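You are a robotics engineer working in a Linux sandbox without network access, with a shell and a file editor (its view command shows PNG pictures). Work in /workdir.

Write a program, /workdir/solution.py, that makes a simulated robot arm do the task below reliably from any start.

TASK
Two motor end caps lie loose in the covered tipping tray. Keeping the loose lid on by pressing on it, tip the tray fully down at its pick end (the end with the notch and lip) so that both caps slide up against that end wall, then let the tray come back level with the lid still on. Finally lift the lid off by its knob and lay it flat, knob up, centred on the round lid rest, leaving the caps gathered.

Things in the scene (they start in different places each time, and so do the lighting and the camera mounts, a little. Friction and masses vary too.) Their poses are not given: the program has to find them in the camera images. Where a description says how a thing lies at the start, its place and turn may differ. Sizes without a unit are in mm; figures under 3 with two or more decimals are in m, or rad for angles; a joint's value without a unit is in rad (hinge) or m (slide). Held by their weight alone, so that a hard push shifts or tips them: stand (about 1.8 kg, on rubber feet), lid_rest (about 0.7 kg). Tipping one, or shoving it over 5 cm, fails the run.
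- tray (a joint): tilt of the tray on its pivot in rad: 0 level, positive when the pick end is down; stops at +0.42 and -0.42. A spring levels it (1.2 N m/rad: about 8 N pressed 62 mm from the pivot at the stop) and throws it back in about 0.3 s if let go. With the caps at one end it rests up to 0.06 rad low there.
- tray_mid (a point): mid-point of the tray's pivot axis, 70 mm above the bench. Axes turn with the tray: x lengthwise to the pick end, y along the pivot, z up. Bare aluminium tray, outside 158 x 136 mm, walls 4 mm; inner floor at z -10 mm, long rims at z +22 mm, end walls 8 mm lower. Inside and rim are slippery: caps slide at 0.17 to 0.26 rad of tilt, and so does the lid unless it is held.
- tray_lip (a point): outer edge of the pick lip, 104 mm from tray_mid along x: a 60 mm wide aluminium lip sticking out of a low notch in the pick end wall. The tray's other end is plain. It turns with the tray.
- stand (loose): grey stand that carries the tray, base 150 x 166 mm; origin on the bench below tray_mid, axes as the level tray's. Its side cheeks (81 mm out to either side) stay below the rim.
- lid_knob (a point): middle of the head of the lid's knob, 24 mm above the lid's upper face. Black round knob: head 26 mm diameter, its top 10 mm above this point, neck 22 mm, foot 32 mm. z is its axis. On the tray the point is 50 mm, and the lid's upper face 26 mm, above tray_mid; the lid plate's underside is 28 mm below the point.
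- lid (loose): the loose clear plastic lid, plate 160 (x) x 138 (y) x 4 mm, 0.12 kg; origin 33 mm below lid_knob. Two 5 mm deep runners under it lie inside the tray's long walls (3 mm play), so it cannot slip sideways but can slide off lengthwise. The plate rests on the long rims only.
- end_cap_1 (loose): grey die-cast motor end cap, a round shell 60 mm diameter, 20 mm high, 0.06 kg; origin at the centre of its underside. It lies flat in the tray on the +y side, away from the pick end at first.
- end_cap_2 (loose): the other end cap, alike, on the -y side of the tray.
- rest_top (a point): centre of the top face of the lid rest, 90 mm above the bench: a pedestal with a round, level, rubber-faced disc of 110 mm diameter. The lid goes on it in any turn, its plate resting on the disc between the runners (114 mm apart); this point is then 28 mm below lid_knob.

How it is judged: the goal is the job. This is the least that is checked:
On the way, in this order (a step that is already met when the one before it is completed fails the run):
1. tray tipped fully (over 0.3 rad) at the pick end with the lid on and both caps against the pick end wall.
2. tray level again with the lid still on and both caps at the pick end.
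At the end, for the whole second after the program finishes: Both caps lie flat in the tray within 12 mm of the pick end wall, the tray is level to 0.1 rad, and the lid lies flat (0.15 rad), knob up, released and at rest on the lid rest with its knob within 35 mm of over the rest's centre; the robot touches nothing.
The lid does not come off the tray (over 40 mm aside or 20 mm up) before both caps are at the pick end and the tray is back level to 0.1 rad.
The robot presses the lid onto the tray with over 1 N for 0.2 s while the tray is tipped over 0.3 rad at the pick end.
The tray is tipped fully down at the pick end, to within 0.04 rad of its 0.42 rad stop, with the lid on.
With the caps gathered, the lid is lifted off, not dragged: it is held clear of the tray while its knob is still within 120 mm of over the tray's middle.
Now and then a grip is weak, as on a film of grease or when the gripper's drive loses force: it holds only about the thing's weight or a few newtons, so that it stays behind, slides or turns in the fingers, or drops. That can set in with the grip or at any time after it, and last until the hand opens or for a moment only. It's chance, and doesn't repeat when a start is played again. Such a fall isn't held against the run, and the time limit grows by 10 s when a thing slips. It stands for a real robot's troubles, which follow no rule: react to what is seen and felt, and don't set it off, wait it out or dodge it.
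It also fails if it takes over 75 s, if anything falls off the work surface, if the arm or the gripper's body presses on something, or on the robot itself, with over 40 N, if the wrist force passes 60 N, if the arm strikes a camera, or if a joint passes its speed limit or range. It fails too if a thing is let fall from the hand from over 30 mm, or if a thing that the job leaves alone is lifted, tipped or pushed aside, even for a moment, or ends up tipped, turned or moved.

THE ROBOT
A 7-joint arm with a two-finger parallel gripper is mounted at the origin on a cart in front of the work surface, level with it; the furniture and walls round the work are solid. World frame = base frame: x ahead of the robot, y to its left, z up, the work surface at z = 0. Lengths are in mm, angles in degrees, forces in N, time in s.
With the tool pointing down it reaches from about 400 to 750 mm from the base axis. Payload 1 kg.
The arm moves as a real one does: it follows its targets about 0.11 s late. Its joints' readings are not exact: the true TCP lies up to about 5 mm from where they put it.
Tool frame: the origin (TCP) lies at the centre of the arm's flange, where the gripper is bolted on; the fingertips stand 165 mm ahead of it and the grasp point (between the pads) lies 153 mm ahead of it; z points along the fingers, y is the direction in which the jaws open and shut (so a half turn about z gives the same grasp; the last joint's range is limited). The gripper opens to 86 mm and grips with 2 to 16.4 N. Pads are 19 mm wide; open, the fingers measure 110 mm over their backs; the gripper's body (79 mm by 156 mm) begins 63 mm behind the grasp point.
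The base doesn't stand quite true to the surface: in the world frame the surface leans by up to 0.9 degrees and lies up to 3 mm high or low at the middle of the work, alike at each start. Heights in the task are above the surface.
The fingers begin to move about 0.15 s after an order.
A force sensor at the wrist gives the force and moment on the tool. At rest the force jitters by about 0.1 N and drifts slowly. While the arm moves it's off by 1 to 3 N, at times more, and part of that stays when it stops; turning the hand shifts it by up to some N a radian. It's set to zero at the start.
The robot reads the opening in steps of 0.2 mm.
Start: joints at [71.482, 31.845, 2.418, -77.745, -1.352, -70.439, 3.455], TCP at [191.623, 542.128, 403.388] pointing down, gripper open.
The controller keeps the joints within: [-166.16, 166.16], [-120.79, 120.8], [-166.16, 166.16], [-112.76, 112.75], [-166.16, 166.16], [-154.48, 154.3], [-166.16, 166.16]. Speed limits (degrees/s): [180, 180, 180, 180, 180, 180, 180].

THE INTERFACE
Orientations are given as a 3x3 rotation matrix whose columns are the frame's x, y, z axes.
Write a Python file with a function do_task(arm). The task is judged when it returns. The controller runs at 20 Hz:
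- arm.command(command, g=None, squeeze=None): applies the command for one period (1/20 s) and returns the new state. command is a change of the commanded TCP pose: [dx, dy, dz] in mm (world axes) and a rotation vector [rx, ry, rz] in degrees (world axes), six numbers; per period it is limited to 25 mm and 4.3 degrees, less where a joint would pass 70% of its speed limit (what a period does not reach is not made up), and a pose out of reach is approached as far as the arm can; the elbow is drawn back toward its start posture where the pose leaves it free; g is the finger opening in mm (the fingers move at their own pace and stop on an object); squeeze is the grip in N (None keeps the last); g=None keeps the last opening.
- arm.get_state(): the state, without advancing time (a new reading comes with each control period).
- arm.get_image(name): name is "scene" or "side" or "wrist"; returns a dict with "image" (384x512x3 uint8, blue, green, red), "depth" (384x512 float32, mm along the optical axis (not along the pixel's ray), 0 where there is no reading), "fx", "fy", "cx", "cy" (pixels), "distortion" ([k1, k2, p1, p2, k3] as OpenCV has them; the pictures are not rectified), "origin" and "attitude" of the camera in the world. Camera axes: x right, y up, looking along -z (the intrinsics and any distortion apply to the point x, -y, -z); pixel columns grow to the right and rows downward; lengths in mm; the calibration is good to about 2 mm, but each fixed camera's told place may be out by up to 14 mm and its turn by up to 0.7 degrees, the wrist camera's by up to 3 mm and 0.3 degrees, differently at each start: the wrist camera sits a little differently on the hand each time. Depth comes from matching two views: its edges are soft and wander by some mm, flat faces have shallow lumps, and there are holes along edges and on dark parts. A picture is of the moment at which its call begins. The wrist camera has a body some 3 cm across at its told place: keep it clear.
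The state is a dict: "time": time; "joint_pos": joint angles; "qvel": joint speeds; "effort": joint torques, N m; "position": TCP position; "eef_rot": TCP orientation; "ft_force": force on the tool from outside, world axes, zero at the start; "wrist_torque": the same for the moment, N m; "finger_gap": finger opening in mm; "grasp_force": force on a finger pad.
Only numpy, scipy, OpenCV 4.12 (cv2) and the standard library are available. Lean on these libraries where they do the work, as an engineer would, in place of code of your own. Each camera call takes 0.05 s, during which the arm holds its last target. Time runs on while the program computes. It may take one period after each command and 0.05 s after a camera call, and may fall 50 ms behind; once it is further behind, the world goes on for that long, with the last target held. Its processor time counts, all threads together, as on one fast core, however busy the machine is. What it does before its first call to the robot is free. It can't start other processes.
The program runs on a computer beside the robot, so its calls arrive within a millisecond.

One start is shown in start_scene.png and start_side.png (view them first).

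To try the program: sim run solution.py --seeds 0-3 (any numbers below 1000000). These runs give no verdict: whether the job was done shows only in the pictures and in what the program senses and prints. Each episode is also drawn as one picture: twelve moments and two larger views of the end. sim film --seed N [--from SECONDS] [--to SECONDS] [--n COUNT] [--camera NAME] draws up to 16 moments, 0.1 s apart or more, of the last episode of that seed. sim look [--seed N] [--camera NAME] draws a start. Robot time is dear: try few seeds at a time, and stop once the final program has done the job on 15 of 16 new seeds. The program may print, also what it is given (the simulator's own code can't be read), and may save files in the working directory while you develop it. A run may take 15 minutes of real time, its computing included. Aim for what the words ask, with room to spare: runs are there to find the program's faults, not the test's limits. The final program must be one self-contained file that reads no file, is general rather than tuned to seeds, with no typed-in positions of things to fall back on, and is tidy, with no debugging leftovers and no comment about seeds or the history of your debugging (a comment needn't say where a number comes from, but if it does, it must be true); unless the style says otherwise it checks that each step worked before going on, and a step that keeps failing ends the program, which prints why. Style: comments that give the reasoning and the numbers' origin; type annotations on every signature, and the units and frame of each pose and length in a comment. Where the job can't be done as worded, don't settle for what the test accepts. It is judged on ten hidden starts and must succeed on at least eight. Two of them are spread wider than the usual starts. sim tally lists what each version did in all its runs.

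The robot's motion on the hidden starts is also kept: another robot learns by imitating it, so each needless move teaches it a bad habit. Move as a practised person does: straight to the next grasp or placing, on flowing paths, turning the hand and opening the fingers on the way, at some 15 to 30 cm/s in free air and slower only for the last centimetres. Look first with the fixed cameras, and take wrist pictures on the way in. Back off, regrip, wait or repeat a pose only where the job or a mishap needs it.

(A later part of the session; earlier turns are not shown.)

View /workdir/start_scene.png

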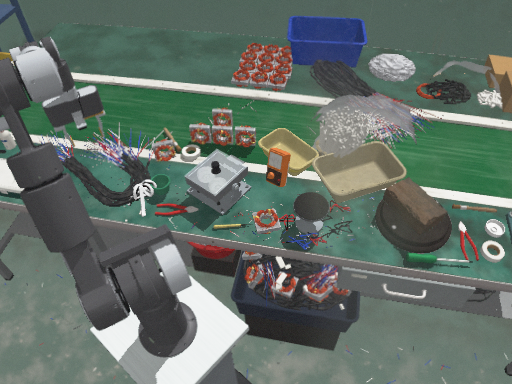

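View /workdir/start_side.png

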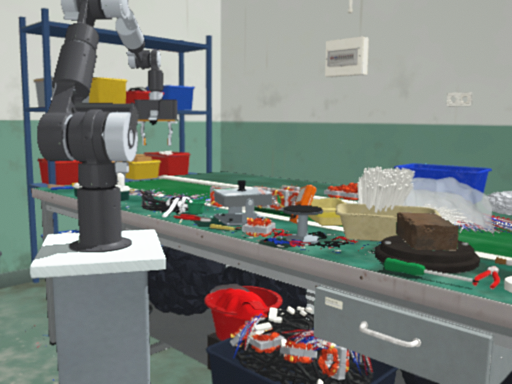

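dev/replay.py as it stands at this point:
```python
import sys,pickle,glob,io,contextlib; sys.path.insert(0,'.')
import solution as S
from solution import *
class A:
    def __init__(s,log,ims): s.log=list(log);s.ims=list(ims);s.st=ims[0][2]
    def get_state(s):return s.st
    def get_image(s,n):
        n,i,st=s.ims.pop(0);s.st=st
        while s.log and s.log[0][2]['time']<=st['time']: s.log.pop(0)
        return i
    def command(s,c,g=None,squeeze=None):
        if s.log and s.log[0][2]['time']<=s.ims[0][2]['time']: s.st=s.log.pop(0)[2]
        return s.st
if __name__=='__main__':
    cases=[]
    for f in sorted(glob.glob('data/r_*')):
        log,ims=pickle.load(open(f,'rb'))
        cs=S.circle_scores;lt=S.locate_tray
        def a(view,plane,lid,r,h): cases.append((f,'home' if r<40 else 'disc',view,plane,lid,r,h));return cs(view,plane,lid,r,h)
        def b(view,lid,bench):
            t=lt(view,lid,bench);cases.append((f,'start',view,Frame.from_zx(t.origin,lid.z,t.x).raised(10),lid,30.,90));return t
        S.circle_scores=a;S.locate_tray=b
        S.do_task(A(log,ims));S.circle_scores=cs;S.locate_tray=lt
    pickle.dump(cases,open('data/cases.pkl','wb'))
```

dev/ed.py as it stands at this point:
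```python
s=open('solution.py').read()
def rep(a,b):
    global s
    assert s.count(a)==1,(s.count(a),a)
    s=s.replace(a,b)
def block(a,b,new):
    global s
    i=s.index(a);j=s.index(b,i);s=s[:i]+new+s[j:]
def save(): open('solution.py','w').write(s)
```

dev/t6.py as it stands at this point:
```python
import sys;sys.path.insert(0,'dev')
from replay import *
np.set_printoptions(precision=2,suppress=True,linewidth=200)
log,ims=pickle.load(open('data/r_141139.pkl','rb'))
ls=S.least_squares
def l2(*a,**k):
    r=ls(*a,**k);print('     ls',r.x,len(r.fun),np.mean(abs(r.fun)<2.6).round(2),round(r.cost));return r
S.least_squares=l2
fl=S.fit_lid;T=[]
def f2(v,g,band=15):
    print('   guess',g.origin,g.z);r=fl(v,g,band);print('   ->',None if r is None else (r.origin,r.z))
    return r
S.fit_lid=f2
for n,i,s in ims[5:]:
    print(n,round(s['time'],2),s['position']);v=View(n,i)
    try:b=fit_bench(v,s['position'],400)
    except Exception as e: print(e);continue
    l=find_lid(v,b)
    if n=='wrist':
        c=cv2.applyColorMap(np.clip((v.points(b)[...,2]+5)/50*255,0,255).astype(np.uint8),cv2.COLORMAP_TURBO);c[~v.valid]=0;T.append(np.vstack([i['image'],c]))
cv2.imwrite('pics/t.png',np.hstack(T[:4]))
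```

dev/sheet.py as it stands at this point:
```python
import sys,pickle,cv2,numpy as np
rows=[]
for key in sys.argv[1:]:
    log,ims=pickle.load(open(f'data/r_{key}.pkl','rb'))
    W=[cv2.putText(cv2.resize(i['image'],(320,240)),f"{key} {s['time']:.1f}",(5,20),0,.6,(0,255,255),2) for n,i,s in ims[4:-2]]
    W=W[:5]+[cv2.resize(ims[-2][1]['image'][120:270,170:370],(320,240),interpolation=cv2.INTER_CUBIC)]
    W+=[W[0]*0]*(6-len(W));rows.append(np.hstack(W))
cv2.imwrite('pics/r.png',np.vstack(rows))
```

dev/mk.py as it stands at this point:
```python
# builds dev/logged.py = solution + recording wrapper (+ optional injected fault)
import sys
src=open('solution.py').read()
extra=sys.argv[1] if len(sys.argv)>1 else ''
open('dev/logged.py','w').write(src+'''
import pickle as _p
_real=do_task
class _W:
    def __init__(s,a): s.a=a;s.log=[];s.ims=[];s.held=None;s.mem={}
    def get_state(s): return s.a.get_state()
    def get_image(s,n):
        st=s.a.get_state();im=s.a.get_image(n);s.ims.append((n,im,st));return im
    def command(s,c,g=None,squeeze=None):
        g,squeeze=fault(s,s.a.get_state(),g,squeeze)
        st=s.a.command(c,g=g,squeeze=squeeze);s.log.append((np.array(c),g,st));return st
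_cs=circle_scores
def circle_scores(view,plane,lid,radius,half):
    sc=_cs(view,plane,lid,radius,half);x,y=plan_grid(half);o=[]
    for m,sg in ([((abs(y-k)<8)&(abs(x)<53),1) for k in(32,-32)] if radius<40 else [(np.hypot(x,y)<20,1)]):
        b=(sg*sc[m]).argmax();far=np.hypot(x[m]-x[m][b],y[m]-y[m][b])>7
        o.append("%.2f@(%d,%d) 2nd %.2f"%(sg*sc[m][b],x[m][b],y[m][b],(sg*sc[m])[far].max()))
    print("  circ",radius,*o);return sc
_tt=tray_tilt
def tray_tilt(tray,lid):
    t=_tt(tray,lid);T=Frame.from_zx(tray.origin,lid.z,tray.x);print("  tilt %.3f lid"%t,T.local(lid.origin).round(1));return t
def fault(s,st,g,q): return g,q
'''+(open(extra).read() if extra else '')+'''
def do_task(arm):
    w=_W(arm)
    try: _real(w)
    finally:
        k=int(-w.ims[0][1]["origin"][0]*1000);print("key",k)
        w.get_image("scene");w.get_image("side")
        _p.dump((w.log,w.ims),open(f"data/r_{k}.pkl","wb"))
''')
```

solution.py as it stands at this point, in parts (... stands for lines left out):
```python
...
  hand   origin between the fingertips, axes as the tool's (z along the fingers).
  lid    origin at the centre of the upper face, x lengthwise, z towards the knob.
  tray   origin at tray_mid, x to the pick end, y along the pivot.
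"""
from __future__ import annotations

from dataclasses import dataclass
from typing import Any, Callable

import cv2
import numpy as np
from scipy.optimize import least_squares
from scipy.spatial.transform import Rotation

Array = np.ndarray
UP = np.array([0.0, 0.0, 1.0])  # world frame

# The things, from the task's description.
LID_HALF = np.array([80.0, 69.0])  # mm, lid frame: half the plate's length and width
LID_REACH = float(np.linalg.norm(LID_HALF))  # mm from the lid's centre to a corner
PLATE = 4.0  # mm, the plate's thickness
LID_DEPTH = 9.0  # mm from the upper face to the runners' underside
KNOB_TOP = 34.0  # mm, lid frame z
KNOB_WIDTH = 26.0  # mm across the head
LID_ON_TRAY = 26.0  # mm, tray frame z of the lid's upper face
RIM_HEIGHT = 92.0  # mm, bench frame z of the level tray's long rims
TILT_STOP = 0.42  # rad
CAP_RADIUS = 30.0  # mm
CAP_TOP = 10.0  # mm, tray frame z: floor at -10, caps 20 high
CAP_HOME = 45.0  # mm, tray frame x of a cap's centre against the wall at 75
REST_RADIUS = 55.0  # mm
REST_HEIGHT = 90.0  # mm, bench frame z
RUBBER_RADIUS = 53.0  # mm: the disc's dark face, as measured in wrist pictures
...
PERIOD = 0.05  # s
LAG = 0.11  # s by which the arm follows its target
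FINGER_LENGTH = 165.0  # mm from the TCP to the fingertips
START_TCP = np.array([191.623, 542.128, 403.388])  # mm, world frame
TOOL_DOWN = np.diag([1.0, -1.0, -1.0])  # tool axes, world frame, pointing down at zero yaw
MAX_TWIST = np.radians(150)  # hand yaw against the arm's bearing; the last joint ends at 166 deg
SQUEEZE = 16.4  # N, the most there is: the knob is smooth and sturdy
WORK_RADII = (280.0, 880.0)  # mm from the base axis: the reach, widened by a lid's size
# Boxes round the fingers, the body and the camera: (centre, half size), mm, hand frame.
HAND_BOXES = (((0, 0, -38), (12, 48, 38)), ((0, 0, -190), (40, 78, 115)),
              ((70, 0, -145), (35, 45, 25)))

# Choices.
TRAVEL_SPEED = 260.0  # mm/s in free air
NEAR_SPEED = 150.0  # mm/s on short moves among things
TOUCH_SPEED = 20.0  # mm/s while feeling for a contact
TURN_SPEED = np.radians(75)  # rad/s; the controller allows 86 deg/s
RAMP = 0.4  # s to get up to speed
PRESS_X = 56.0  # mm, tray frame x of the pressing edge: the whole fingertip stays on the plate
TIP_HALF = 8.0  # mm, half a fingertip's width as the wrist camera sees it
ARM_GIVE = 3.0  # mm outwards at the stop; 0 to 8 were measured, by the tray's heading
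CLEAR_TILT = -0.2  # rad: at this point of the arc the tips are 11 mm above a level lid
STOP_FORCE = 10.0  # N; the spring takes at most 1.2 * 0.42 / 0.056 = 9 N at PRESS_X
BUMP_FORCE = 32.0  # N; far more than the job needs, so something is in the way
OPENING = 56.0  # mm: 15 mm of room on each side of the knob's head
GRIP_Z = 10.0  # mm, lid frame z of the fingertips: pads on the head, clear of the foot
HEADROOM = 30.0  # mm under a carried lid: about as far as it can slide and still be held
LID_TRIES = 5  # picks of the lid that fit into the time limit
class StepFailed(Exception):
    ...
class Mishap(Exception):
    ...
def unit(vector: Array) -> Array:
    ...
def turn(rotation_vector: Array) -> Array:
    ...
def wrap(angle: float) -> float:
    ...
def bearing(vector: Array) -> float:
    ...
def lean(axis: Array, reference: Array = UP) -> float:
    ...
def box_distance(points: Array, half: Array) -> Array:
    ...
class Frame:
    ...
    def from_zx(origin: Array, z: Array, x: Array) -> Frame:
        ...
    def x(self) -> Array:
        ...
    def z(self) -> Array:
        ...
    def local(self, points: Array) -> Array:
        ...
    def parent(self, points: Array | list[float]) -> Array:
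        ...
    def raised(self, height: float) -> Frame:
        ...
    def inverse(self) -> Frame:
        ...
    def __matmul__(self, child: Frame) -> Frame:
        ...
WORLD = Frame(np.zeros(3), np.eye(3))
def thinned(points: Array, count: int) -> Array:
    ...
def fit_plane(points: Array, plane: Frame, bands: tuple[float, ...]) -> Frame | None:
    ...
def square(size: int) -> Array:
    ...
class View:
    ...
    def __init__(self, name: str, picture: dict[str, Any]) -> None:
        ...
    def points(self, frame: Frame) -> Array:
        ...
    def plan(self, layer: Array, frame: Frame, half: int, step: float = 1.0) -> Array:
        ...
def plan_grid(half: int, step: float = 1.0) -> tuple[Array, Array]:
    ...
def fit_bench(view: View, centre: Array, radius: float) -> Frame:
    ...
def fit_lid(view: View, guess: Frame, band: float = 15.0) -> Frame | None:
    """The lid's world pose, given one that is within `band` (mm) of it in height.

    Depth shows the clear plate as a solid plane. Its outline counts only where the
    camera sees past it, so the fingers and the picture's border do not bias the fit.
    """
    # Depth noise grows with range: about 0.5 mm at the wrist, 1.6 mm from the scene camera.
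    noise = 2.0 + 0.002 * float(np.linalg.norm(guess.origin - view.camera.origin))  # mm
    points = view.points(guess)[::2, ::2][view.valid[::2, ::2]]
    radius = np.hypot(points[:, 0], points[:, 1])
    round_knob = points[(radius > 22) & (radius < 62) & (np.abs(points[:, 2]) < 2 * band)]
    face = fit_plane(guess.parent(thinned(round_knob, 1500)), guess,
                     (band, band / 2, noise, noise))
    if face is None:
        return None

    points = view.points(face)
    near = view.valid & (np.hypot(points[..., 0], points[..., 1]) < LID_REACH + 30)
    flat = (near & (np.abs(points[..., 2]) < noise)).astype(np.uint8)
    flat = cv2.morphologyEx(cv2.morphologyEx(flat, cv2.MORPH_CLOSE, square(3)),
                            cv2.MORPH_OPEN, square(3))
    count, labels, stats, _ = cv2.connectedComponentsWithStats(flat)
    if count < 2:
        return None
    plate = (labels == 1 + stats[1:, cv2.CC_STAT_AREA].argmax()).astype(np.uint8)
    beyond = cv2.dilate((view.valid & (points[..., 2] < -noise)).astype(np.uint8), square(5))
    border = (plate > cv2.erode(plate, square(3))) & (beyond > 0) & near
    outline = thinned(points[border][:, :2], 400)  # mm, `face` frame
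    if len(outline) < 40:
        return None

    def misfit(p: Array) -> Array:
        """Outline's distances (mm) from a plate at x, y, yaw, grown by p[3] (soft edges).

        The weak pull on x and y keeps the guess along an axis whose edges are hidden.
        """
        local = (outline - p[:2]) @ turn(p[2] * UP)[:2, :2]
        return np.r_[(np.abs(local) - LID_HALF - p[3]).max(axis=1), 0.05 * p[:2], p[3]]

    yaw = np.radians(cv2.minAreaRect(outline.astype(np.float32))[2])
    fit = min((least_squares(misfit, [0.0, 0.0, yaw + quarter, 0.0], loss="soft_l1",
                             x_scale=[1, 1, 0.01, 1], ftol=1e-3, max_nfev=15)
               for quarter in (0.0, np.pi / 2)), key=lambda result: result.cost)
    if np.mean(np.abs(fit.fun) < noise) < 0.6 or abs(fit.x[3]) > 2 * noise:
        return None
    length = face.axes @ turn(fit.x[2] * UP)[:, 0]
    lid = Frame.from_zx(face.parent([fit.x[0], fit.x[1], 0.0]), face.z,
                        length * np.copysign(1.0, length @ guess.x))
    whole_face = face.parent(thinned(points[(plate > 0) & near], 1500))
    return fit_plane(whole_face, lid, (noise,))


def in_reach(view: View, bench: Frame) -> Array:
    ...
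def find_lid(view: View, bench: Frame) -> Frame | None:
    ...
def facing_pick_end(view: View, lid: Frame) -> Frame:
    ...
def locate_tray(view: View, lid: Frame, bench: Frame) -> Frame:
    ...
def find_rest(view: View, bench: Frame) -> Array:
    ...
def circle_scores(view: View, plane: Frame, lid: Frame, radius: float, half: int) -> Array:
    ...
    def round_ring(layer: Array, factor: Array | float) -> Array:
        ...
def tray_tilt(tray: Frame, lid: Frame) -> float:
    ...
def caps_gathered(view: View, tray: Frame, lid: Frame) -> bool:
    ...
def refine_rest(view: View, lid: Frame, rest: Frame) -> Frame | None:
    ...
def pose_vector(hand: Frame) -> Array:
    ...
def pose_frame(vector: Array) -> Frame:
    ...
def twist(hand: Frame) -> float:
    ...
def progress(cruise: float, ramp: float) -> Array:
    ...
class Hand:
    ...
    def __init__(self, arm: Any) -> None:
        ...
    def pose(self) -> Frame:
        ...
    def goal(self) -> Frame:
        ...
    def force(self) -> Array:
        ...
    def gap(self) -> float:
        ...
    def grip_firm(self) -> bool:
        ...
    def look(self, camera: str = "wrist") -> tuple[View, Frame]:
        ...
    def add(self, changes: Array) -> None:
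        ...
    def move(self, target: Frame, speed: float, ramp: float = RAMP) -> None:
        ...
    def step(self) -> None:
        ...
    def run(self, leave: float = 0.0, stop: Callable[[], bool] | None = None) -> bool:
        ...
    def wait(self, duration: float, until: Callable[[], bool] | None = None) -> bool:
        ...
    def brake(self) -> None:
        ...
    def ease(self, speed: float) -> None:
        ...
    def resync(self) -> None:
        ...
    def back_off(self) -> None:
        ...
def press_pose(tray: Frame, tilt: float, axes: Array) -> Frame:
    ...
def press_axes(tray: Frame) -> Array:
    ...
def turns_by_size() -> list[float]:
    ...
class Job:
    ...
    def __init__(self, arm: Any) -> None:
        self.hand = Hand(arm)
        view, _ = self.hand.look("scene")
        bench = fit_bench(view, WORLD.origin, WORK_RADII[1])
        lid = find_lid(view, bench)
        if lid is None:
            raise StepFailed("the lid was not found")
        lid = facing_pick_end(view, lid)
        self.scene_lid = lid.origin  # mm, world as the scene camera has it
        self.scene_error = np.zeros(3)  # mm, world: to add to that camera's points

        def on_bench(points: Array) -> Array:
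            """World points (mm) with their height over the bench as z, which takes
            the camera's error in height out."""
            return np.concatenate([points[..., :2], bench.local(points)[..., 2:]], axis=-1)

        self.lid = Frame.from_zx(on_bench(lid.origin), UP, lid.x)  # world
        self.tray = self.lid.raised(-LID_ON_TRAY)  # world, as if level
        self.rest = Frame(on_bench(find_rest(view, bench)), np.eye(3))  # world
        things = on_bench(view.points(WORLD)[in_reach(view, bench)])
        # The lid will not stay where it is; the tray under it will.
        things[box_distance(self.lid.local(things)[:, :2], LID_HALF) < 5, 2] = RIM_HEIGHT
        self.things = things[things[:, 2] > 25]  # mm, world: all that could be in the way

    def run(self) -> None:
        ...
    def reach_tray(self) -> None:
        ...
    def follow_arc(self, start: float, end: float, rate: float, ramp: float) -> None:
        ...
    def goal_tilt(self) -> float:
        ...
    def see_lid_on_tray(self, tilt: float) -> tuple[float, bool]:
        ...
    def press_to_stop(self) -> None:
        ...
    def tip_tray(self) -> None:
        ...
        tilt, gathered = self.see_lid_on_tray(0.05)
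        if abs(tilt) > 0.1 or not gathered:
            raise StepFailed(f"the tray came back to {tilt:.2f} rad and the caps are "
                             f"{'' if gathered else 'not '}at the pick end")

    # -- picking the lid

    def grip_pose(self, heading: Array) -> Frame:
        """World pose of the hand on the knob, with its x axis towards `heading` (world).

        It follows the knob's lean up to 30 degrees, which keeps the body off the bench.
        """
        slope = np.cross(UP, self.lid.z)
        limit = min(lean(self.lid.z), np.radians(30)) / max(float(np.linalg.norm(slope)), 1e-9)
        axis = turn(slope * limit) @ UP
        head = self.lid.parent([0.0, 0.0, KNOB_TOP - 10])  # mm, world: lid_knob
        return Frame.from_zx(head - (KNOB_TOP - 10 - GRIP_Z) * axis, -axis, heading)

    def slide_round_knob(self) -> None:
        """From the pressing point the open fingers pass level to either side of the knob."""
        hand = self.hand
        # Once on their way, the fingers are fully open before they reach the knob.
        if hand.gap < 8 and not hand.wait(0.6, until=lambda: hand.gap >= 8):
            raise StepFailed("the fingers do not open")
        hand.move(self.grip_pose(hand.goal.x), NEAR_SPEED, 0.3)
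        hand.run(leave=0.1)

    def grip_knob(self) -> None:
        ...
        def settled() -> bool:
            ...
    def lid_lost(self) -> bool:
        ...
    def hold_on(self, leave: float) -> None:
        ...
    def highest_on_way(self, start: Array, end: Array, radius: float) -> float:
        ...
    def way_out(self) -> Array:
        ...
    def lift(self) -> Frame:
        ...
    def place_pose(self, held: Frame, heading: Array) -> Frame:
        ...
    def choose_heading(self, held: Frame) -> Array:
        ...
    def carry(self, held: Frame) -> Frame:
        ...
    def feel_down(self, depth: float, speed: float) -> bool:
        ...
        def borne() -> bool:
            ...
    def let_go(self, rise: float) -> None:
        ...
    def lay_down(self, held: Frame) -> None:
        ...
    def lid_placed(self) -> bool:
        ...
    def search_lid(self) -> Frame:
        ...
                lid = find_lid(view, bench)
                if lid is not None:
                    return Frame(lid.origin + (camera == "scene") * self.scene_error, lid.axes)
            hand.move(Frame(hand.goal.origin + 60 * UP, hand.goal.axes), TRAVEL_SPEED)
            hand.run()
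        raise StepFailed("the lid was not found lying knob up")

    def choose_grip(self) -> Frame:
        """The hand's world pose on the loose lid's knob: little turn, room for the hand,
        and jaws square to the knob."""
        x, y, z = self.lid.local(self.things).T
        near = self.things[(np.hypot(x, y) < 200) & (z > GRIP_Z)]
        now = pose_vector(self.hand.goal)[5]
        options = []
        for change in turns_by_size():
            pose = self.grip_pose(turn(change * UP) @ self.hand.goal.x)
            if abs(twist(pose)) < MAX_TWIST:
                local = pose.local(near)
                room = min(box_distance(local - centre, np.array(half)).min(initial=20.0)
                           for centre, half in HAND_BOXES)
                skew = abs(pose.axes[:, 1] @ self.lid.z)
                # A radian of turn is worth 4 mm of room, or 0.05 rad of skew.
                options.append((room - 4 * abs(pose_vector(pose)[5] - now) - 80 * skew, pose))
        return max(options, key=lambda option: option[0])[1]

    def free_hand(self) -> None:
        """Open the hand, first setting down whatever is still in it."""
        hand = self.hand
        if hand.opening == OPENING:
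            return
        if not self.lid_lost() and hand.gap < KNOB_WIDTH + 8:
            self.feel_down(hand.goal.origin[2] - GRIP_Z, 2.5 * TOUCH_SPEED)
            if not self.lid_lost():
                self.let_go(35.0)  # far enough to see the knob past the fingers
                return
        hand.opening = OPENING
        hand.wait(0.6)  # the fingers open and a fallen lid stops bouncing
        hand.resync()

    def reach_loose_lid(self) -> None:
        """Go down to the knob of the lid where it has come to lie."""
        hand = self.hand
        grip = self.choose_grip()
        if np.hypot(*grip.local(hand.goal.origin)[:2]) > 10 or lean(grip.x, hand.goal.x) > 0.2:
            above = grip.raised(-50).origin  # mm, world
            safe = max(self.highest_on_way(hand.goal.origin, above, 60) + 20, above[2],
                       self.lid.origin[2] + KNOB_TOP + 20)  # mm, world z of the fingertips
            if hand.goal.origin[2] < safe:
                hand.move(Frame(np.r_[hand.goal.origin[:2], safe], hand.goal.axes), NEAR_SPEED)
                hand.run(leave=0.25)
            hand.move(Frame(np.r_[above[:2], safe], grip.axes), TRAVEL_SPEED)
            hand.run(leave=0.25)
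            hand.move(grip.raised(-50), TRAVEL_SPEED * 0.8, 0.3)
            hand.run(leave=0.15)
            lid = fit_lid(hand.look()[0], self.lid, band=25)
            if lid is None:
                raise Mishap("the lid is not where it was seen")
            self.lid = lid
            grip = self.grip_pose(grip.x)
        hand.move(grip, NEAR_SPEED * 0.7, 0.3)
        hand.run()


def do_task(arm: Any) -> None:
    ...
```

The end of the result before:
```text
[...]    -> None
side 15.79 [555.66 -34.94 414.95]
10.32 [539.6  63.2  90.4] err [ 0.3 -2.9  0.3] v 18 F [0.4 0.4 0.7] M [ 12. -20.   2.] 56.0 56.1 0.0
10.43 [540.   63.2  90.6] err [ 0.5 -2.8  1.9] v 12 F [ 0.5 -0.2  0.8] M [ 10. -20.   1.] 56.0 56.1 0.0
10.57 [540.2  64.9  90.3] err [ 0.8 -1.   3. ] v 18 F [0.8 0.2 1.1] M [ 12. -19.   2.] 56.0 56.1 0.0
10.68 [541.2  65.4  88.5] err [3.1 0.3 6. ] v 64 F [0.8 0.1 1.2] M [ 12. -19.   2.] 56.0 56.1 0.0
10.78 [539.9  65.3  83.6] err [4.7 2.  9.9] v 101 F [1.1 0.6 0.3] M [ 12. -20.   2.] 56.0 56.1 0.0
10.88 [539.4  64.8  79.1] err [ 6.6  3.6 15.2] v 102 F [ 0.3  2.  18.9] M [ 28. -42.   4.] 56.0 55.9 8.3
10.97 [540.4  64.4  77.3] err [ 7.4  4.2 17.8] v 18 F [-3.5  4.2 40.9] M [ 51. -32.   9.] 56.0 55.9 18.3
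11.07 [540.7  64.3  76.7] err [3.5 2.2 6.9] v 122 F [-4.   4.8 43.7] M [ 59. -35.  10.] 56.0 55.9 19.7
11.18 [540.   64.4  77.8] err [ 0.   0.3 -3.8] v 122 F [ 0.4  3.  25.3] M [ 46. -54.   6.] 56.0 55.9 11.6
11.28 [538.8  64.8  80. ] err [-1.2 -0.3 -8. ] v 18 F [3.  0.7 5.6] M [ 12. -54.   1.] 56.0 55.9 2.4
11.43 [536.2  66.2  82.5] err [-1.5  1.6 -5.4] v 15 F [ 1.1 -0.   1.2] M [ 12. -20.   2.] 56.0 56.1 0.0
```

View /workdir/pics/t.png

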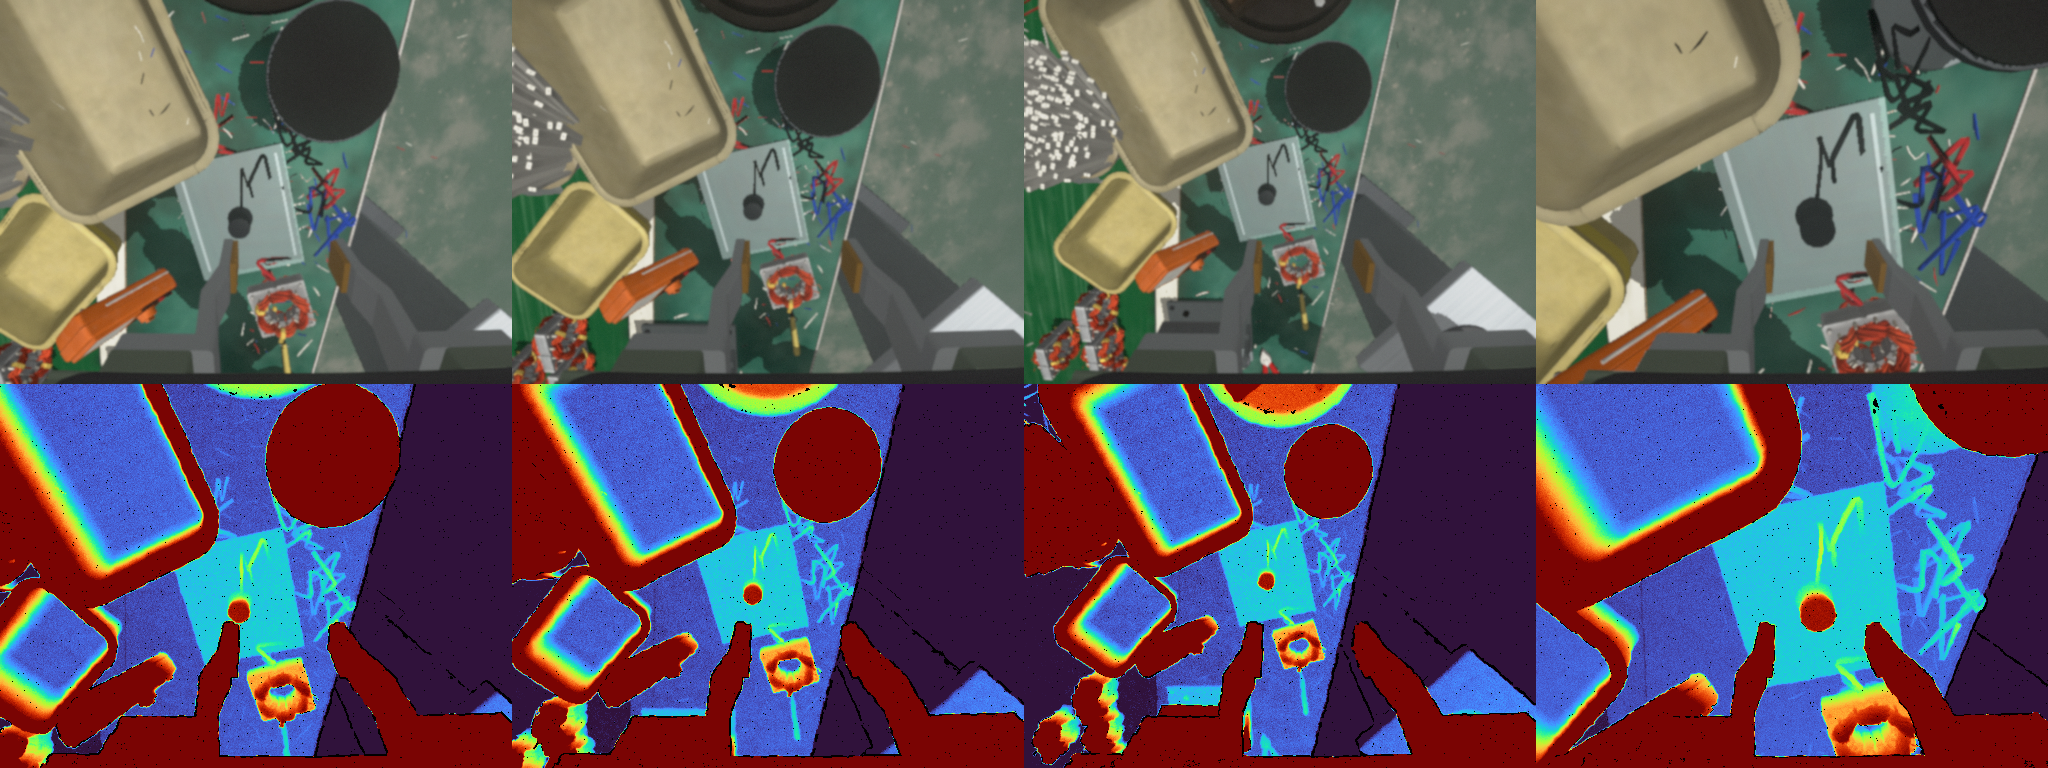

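```bash
cd /workdir; sim film --seed 13 --from 10.4 --to 11.1 --n 4 --camera side; cat > dev/t7.py <<'E'
import sys;sys.path.insert(0,'dev')
from replay import *
np.set_printoptions(precision=2,suppress=True,linewidth=200)
log,ims=pickle.load(open('data/r_143798.pkl','rb'))
for n,i,s in ims[5:8]:
    v=View(n,i);b=fit_bench(v,s['position'],400);l=find_lid(v,b);print(s['time'],l.origin,l.z,s['eef_rot'][:,2],s['eef_rot'][:,1])
T=[cv2.resize(ims[-2][1]['image'][130:260,210:340],None,fx=6,fy=6,interpolation=cv2.INTER_CUBIC),cv2.resize(ims[-1][1]['image'][140:270,220:350],None,fx=6,fy=6,interpolation=cv2.INTER_CUBIC)]
cv2.imwrite('pics/t.png',np.hstack(T))
E
python3 dev/t7.py; ls -t pics | head -3
```

View /workdir/pics/t.png

```text
picture: /workdir/pics/part_0_13.png
9.275 [520.08  53.85  32.74] [0.32 0.2  0.92] [-0.    0.03 -1.  ] [ 1.    0.09 -0.  ]
10.425 [518.6   54.06  31.86] [0.32 0.2  0.92] [-0.32 -0.2  -0.92] [ 0.93  0.09 -0.35]
11.275 [518.64  54.05  31.92] [0.32 0.2  0.92] [-0.32 -0.21 -0.92] [ 0.93  0.1  -0.34]
t.png
part_0_13.png
r.png
```

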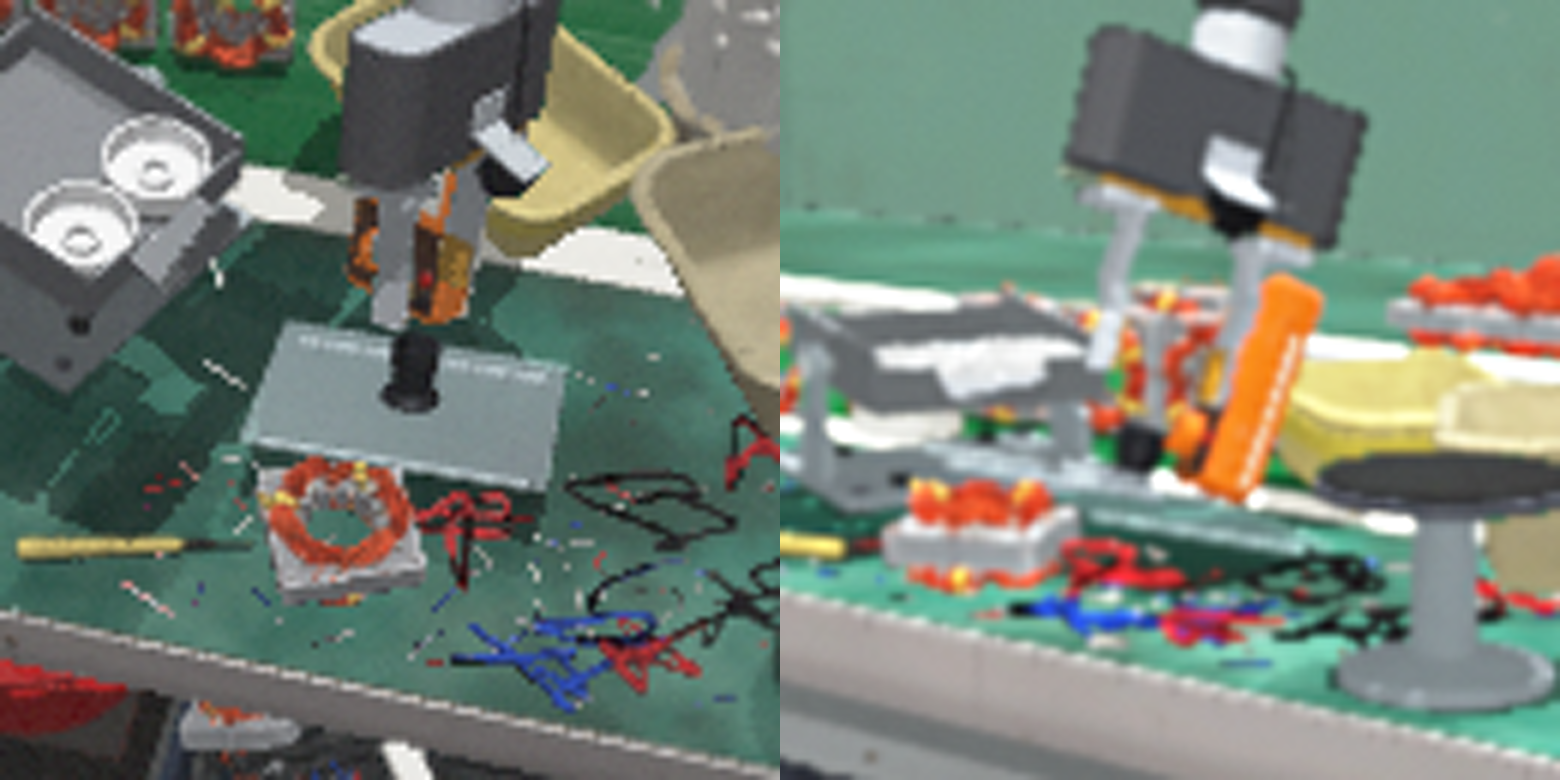

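```bash
cd /workdir; python3 - <<'E'
import sys;sys.path.insert(0,'dev')
import ed
from ed import rep,block,save
rep('''HAND_BOXES = (((0, 0, -38), (12, 48, 38)), ((0, 0, -190), (40, 78, 115)),
              ((70, 0, -145), (35, 45, 25)))''','''HAND_BOXES = (((0, 0, -22), (12, 42, 22)), ((0, 0, -60), (22, 58, 16)),
              ((0, 0, -190), (40, 78, 115)), ((70, 0, -145), (35, 45, 25)))''')
rep("# Boxes round the fingers, the body and the camera: (centre, half size), mm, hand frame.","# Generous boxes round the fingertips, the fingers' roots, the body and the camera:\n# (centre, half size), mm, hand frame.")
rep('''    flat = cv2.morphologyEx(cv2.morphologyEx(flat, cv2.MORPH_CLOSE, square(3)),
                            cv2.MORPH_OPEN, square(3))
''','''    # Fill the depth's pinholes, then cut off what is under 14 mm wide: on the bench,
    # scraps of wire lie at the plate's height.
    thin = int(14 * view.matrix[0, 0] / view.camera.local(face.origin)[2]) | 1  # pixels
    flat = cv2.morphologyEx(cv2.morphologyEx(flat, cv2.MORPH_CLOSE, square(3)),
                            cv2.MORPH_OPEN, square(max(thin, 3)))
''')
block("    def grip_pose","    def slide_round_knob",'''    def grip_pose(self, axis: Array, heading: Array) -> Frame:
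        """World pose of the hand on the knob: it comes in against `axis` and has its x axis
        towards `heading` (unit vectors, world frame)."""
        head = self.lid.parent([0.0, 0.0, KNOB_HEAD])  # mm, world
        return Frame.from_zx(head - (KNOB_HEAD - GRIP_Z) * axis, -axis, heading)

''')
rep("KNOB_TOP = 34.0  # mm, lid frame z\n","KNOB_HEAD = 24.0  # mm, lid frame z of the head's middle\nKNOB_TOP = 34.0  # mm, lid frame z\n")
rep("self.grip_pose(hand.goal.x)","self.grip_pose(self.lid.z, hand.goal.x)")
block("    def choose_grip","    def free_hand",'''    def choose_grip(self) -> Frame:
        """The hand's world pose on the loose lid's knob: room for the hand, jaws square to
        the knob, and little turn. The hand may follow the knob's lean, by up to 30 degrees."""
        x, y, z = self.lid.local(self.things).T
        near = thinned(self.things[(np.hypot(x, y) < 200) & (z > GRIP_Z)], 1500)
        slope = np.cross(UP, self.lid.z)
        slope *= min(lean(self.lid.z), np.radians(30)) / max(float(np.linalg.norm(slope)), 1e-9)
        now = self.hand.goal
        options = []
        for share, change in product((1.0, 0.5, 0.0), turns_by_size()):
            pose = self.grip_pose(turn(share * slope) @ UP, turn(change * UP) @ now.x)
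            if abs(twist(pose)) > MAX_TWIST or any(
                    lean(pose.x, other.x) < 0.5 for other in self.blocked):
                continue
            local = pose.local(near)
            room = min(box_distance(local - centre, np.array(half)).min(initial=25.0)
                       for centre, half in HAND_BOXES)
            # In mm of room: 1 for 0.25 rad of turn or of lean not followed, 8 for 0.1 rad of skew.
            effort = abs(pose_vector(pose)[5] - pose_vector(now)[5]) + lean(-pose.z, self.lid.z)
            options.append((room - 4 * effort - 80 * abs(pose.axes[:, 1] @ self.lid.z), pose))
        return max(options, key=lambda option: option[0])[1]

''')
rep("from typing import","from itertools import product\nfrom typing import")
rep("        self.things = things[","        self.blocked: list[Frame] = []  # world poses on the knob that the hand could not reach\n        self.things = things[")
rep("        if np.hypot(*grip.local(hand.goal.origin)[:2]) > 10 or lean(grip.x, hand.goal.x) > 0.2:","        turned = max(lean(grip.x, hand.goal.x), lean(grip.z, hand.goal.z))  # rad\n        if np.hypot(*grip.local(hand.goal.origin)[:2]) > 10 or turned > 0.2:")
block("            lid = fit_lid(hand.look()[0], self.lid, band=25)","def do_task",'''            self.lid = fit_lid(hand.look()[0], self.lid, band=25) or self.lid
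            grip = self.grip_pose(-grip.z, grip.x)
        # Slowly and feeling the way, as the cameras have not seen the clutter from all sides.
        idle = hand.force
        hand.move(grip, 3 * TOUCH_SPEED, 0.2)
        if hand.run(stop=lambda: np.linalg.norm(hand.force - idle) > 7):
            hand.back_off()
            self.blocked.append(grip)
            raise Mishap("something is in the way of the knob")


''')
save()
E
python3 dev/t6.py | grep -e wrist -e scene -e array
sed -i 's/^_F=.*/_F=[1.35,1.5,1.6,1.7,1.8,1.9,2.0,2.1,1.45,1.75]/' dev/f1.py; rm data/r_*
python3 dev/mk.py dev/f1.py; sim run dev/logged.py --seeds 13-14 | grep -v -e drawn -e circ;  sim run dev/logged.py --seeds 20-23 | grep -v -e drawn -e circ; python3 dev/sheet.py $(ls data | grep r_ | tr -dc '0-9\n'); sim tally | tail -2
```

View /workdir/pics/r.png

```text
wrist 9.53 [555.24 -90.31 341.73]
   -> (array([554.79, -34.28,  10.12]), array([-0., -0.,  1.]))
scene 9.57 [555.36 -90.25 341.6 ]
wrist 10.43 [555.64 -91.25 399.57]
   -> (array([555.29, -34.39,   9.94]), array([ 0., -0.,  1.]))
scene 10.47 [555.51 -91.2  400.25]
wrist 11.32 [555.33 -91.21 460.64]
   -> (array([555.44, -34.25,  10.06]), array([ 0., -0.,  1.]))
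wrist 12.88 [556.85 -35.44 237.14]
   -> (array([555.19, -34.53,   9.63]), array([ 0., -0.,  1.]))
wrist 12.93 [556.6  -35.28 236.75]
   -> (array([555.14, -34.53,   9.63]), array([ 0., -0.,  1.]))
scene 12.97 [556.4  -35.02 236.36]
wrist 13.82 [555.26 -34.85 293.89]
   -> (array([554.86, -34.53,   9.71]), array([ 0., -0.,  1.]))
scene 13.88 [555.18 -34.99 294.5 ]
wrist 14.72 [555.72 -34.86 354.71]
   -> (array([555.12, -34.47,   9.77]), array([ 0., -0.,  1.]))
scene 14.84 [555.49 -34.88 354.79]
scene 15.74 [555.73 -34.97 414.62]
seed 13: ran (18.1 s)
  peaks (forces smoothed over 0.04 s; joint_speed as a share of its limit): {'wrist_N': 11.31, 'joint_speed': 0.39}
  printed:
      fault at 1.45
      tilt 0.424 lid [-0.2  1.7 26.5]
      tilt 0.071 lid [ 1.  -1.2 26. ]
    8.7 s: the lid slipped from the fingers
    done: the lid lies 1.6 mm off centre, tilted 0.005 rad
    key 143798
seed 14: ran (17.8 s, 0.05 s of it while the program computed)
  peaks (forces smoothed over 0.04 s; joint_speed as a share of its limit): {'wrist_N': 20.21, 'joint_speed': 0.26}
  printed:
      fault at 1.75
      tilt 0.423 lid [ 0.3  0.4 25.9]
      tilt 0.067 lid [-2.4  2.4 26.1]
    8.9 s: the lid slipped from the fingers
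    done: the lid lies 1.4 mm off centre, tilted 0.005 rad
    key 141139
2 run
seed 20: ran (17.88 s, 0.18 s of it while the program computed)
  peaks (forces smoothed over 0.04 s; joint_speed as a share of its limit): {'wrist_N': 11.26, 'joint_speed': 0.56}
  printed:
      fault at 1.5
      tilt 0.419 lid [ 2.2  1.3 25.9]
      tilt 0.058 lid [-3.7  0.9 25.8]
    8.9 s: the lid slipped from the fingers
    done: the lid lies 1.0 mm off centre, tilted 0.002 rad
    key 157021
seed 21: ran (18.12 s, 0.17 s of it while the program computed)
  peaks (forces smoothed over 0.04 s; joint_speed as a share of its limit): {'wrist_N': 12.56, 'joint_speed': 0.31}
  printed:
      fault at 2.0
      tilt 0.421 lid [ 1.2 -0.4 26.3]
      tilt 0.070 lid [ 3.1 -0.9 26. ]
    8.8 s: the lid slipped from the fingers
    done: the lid lies 1.6 mm off centre, tilted 0.003 rad
    key 150096
seed 22: ran (32.37 s, 0.12 s of it while the program computed)
  peaks (forces smoothed over 0.04 s; joint_speed as a share of its limit): {'wrist_N': 15.24, 'joint_speed': 0.32}
  printed:
      fault at 1.75
      tilt 0.413 lid [ 3.  -1.1 26.3]
      tilt 0.060 lid [-3.3 -0.3 26. ]
    9.6 s: the lid slipped from the fingers
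    16.4 s: the rest was not felt under the lid
    22.2 s: the rest was not felt under the lid
    25.5 s: the lid slipped from the fingers
    31.0 s: the rest was not felt under the lid
    stopped: the lid was not on its rest after 5 picks
    key 168029
seed 23: ran (18.29 s, 0.14 s of it while the program computed)
  peaks (forces smoothed over 0.04 s; joint_speed as a share of its limit): {'wrist_N': 13.14, 'joint_speed': 0.27}
  printed:
      fault at 1.6
      tilt 0.424 lid [ 0.5  0.1 26. ]
      tilt 0.075 lid [ 2.3 -1.  26. ]
    8.4 s: the lid slipped from the fingers
    done: the lid lies 1.7 mm off centre, tilted 0.008 rad
    key 153002
4 run
version 8, dev/logged.py: 6 runs, on seeds 13-14,20-23; peak wrist force 20 N, highest fall 78 mm, largest shift of a thing to be left alone 0 mm
The program as it stands hasn't run.
```

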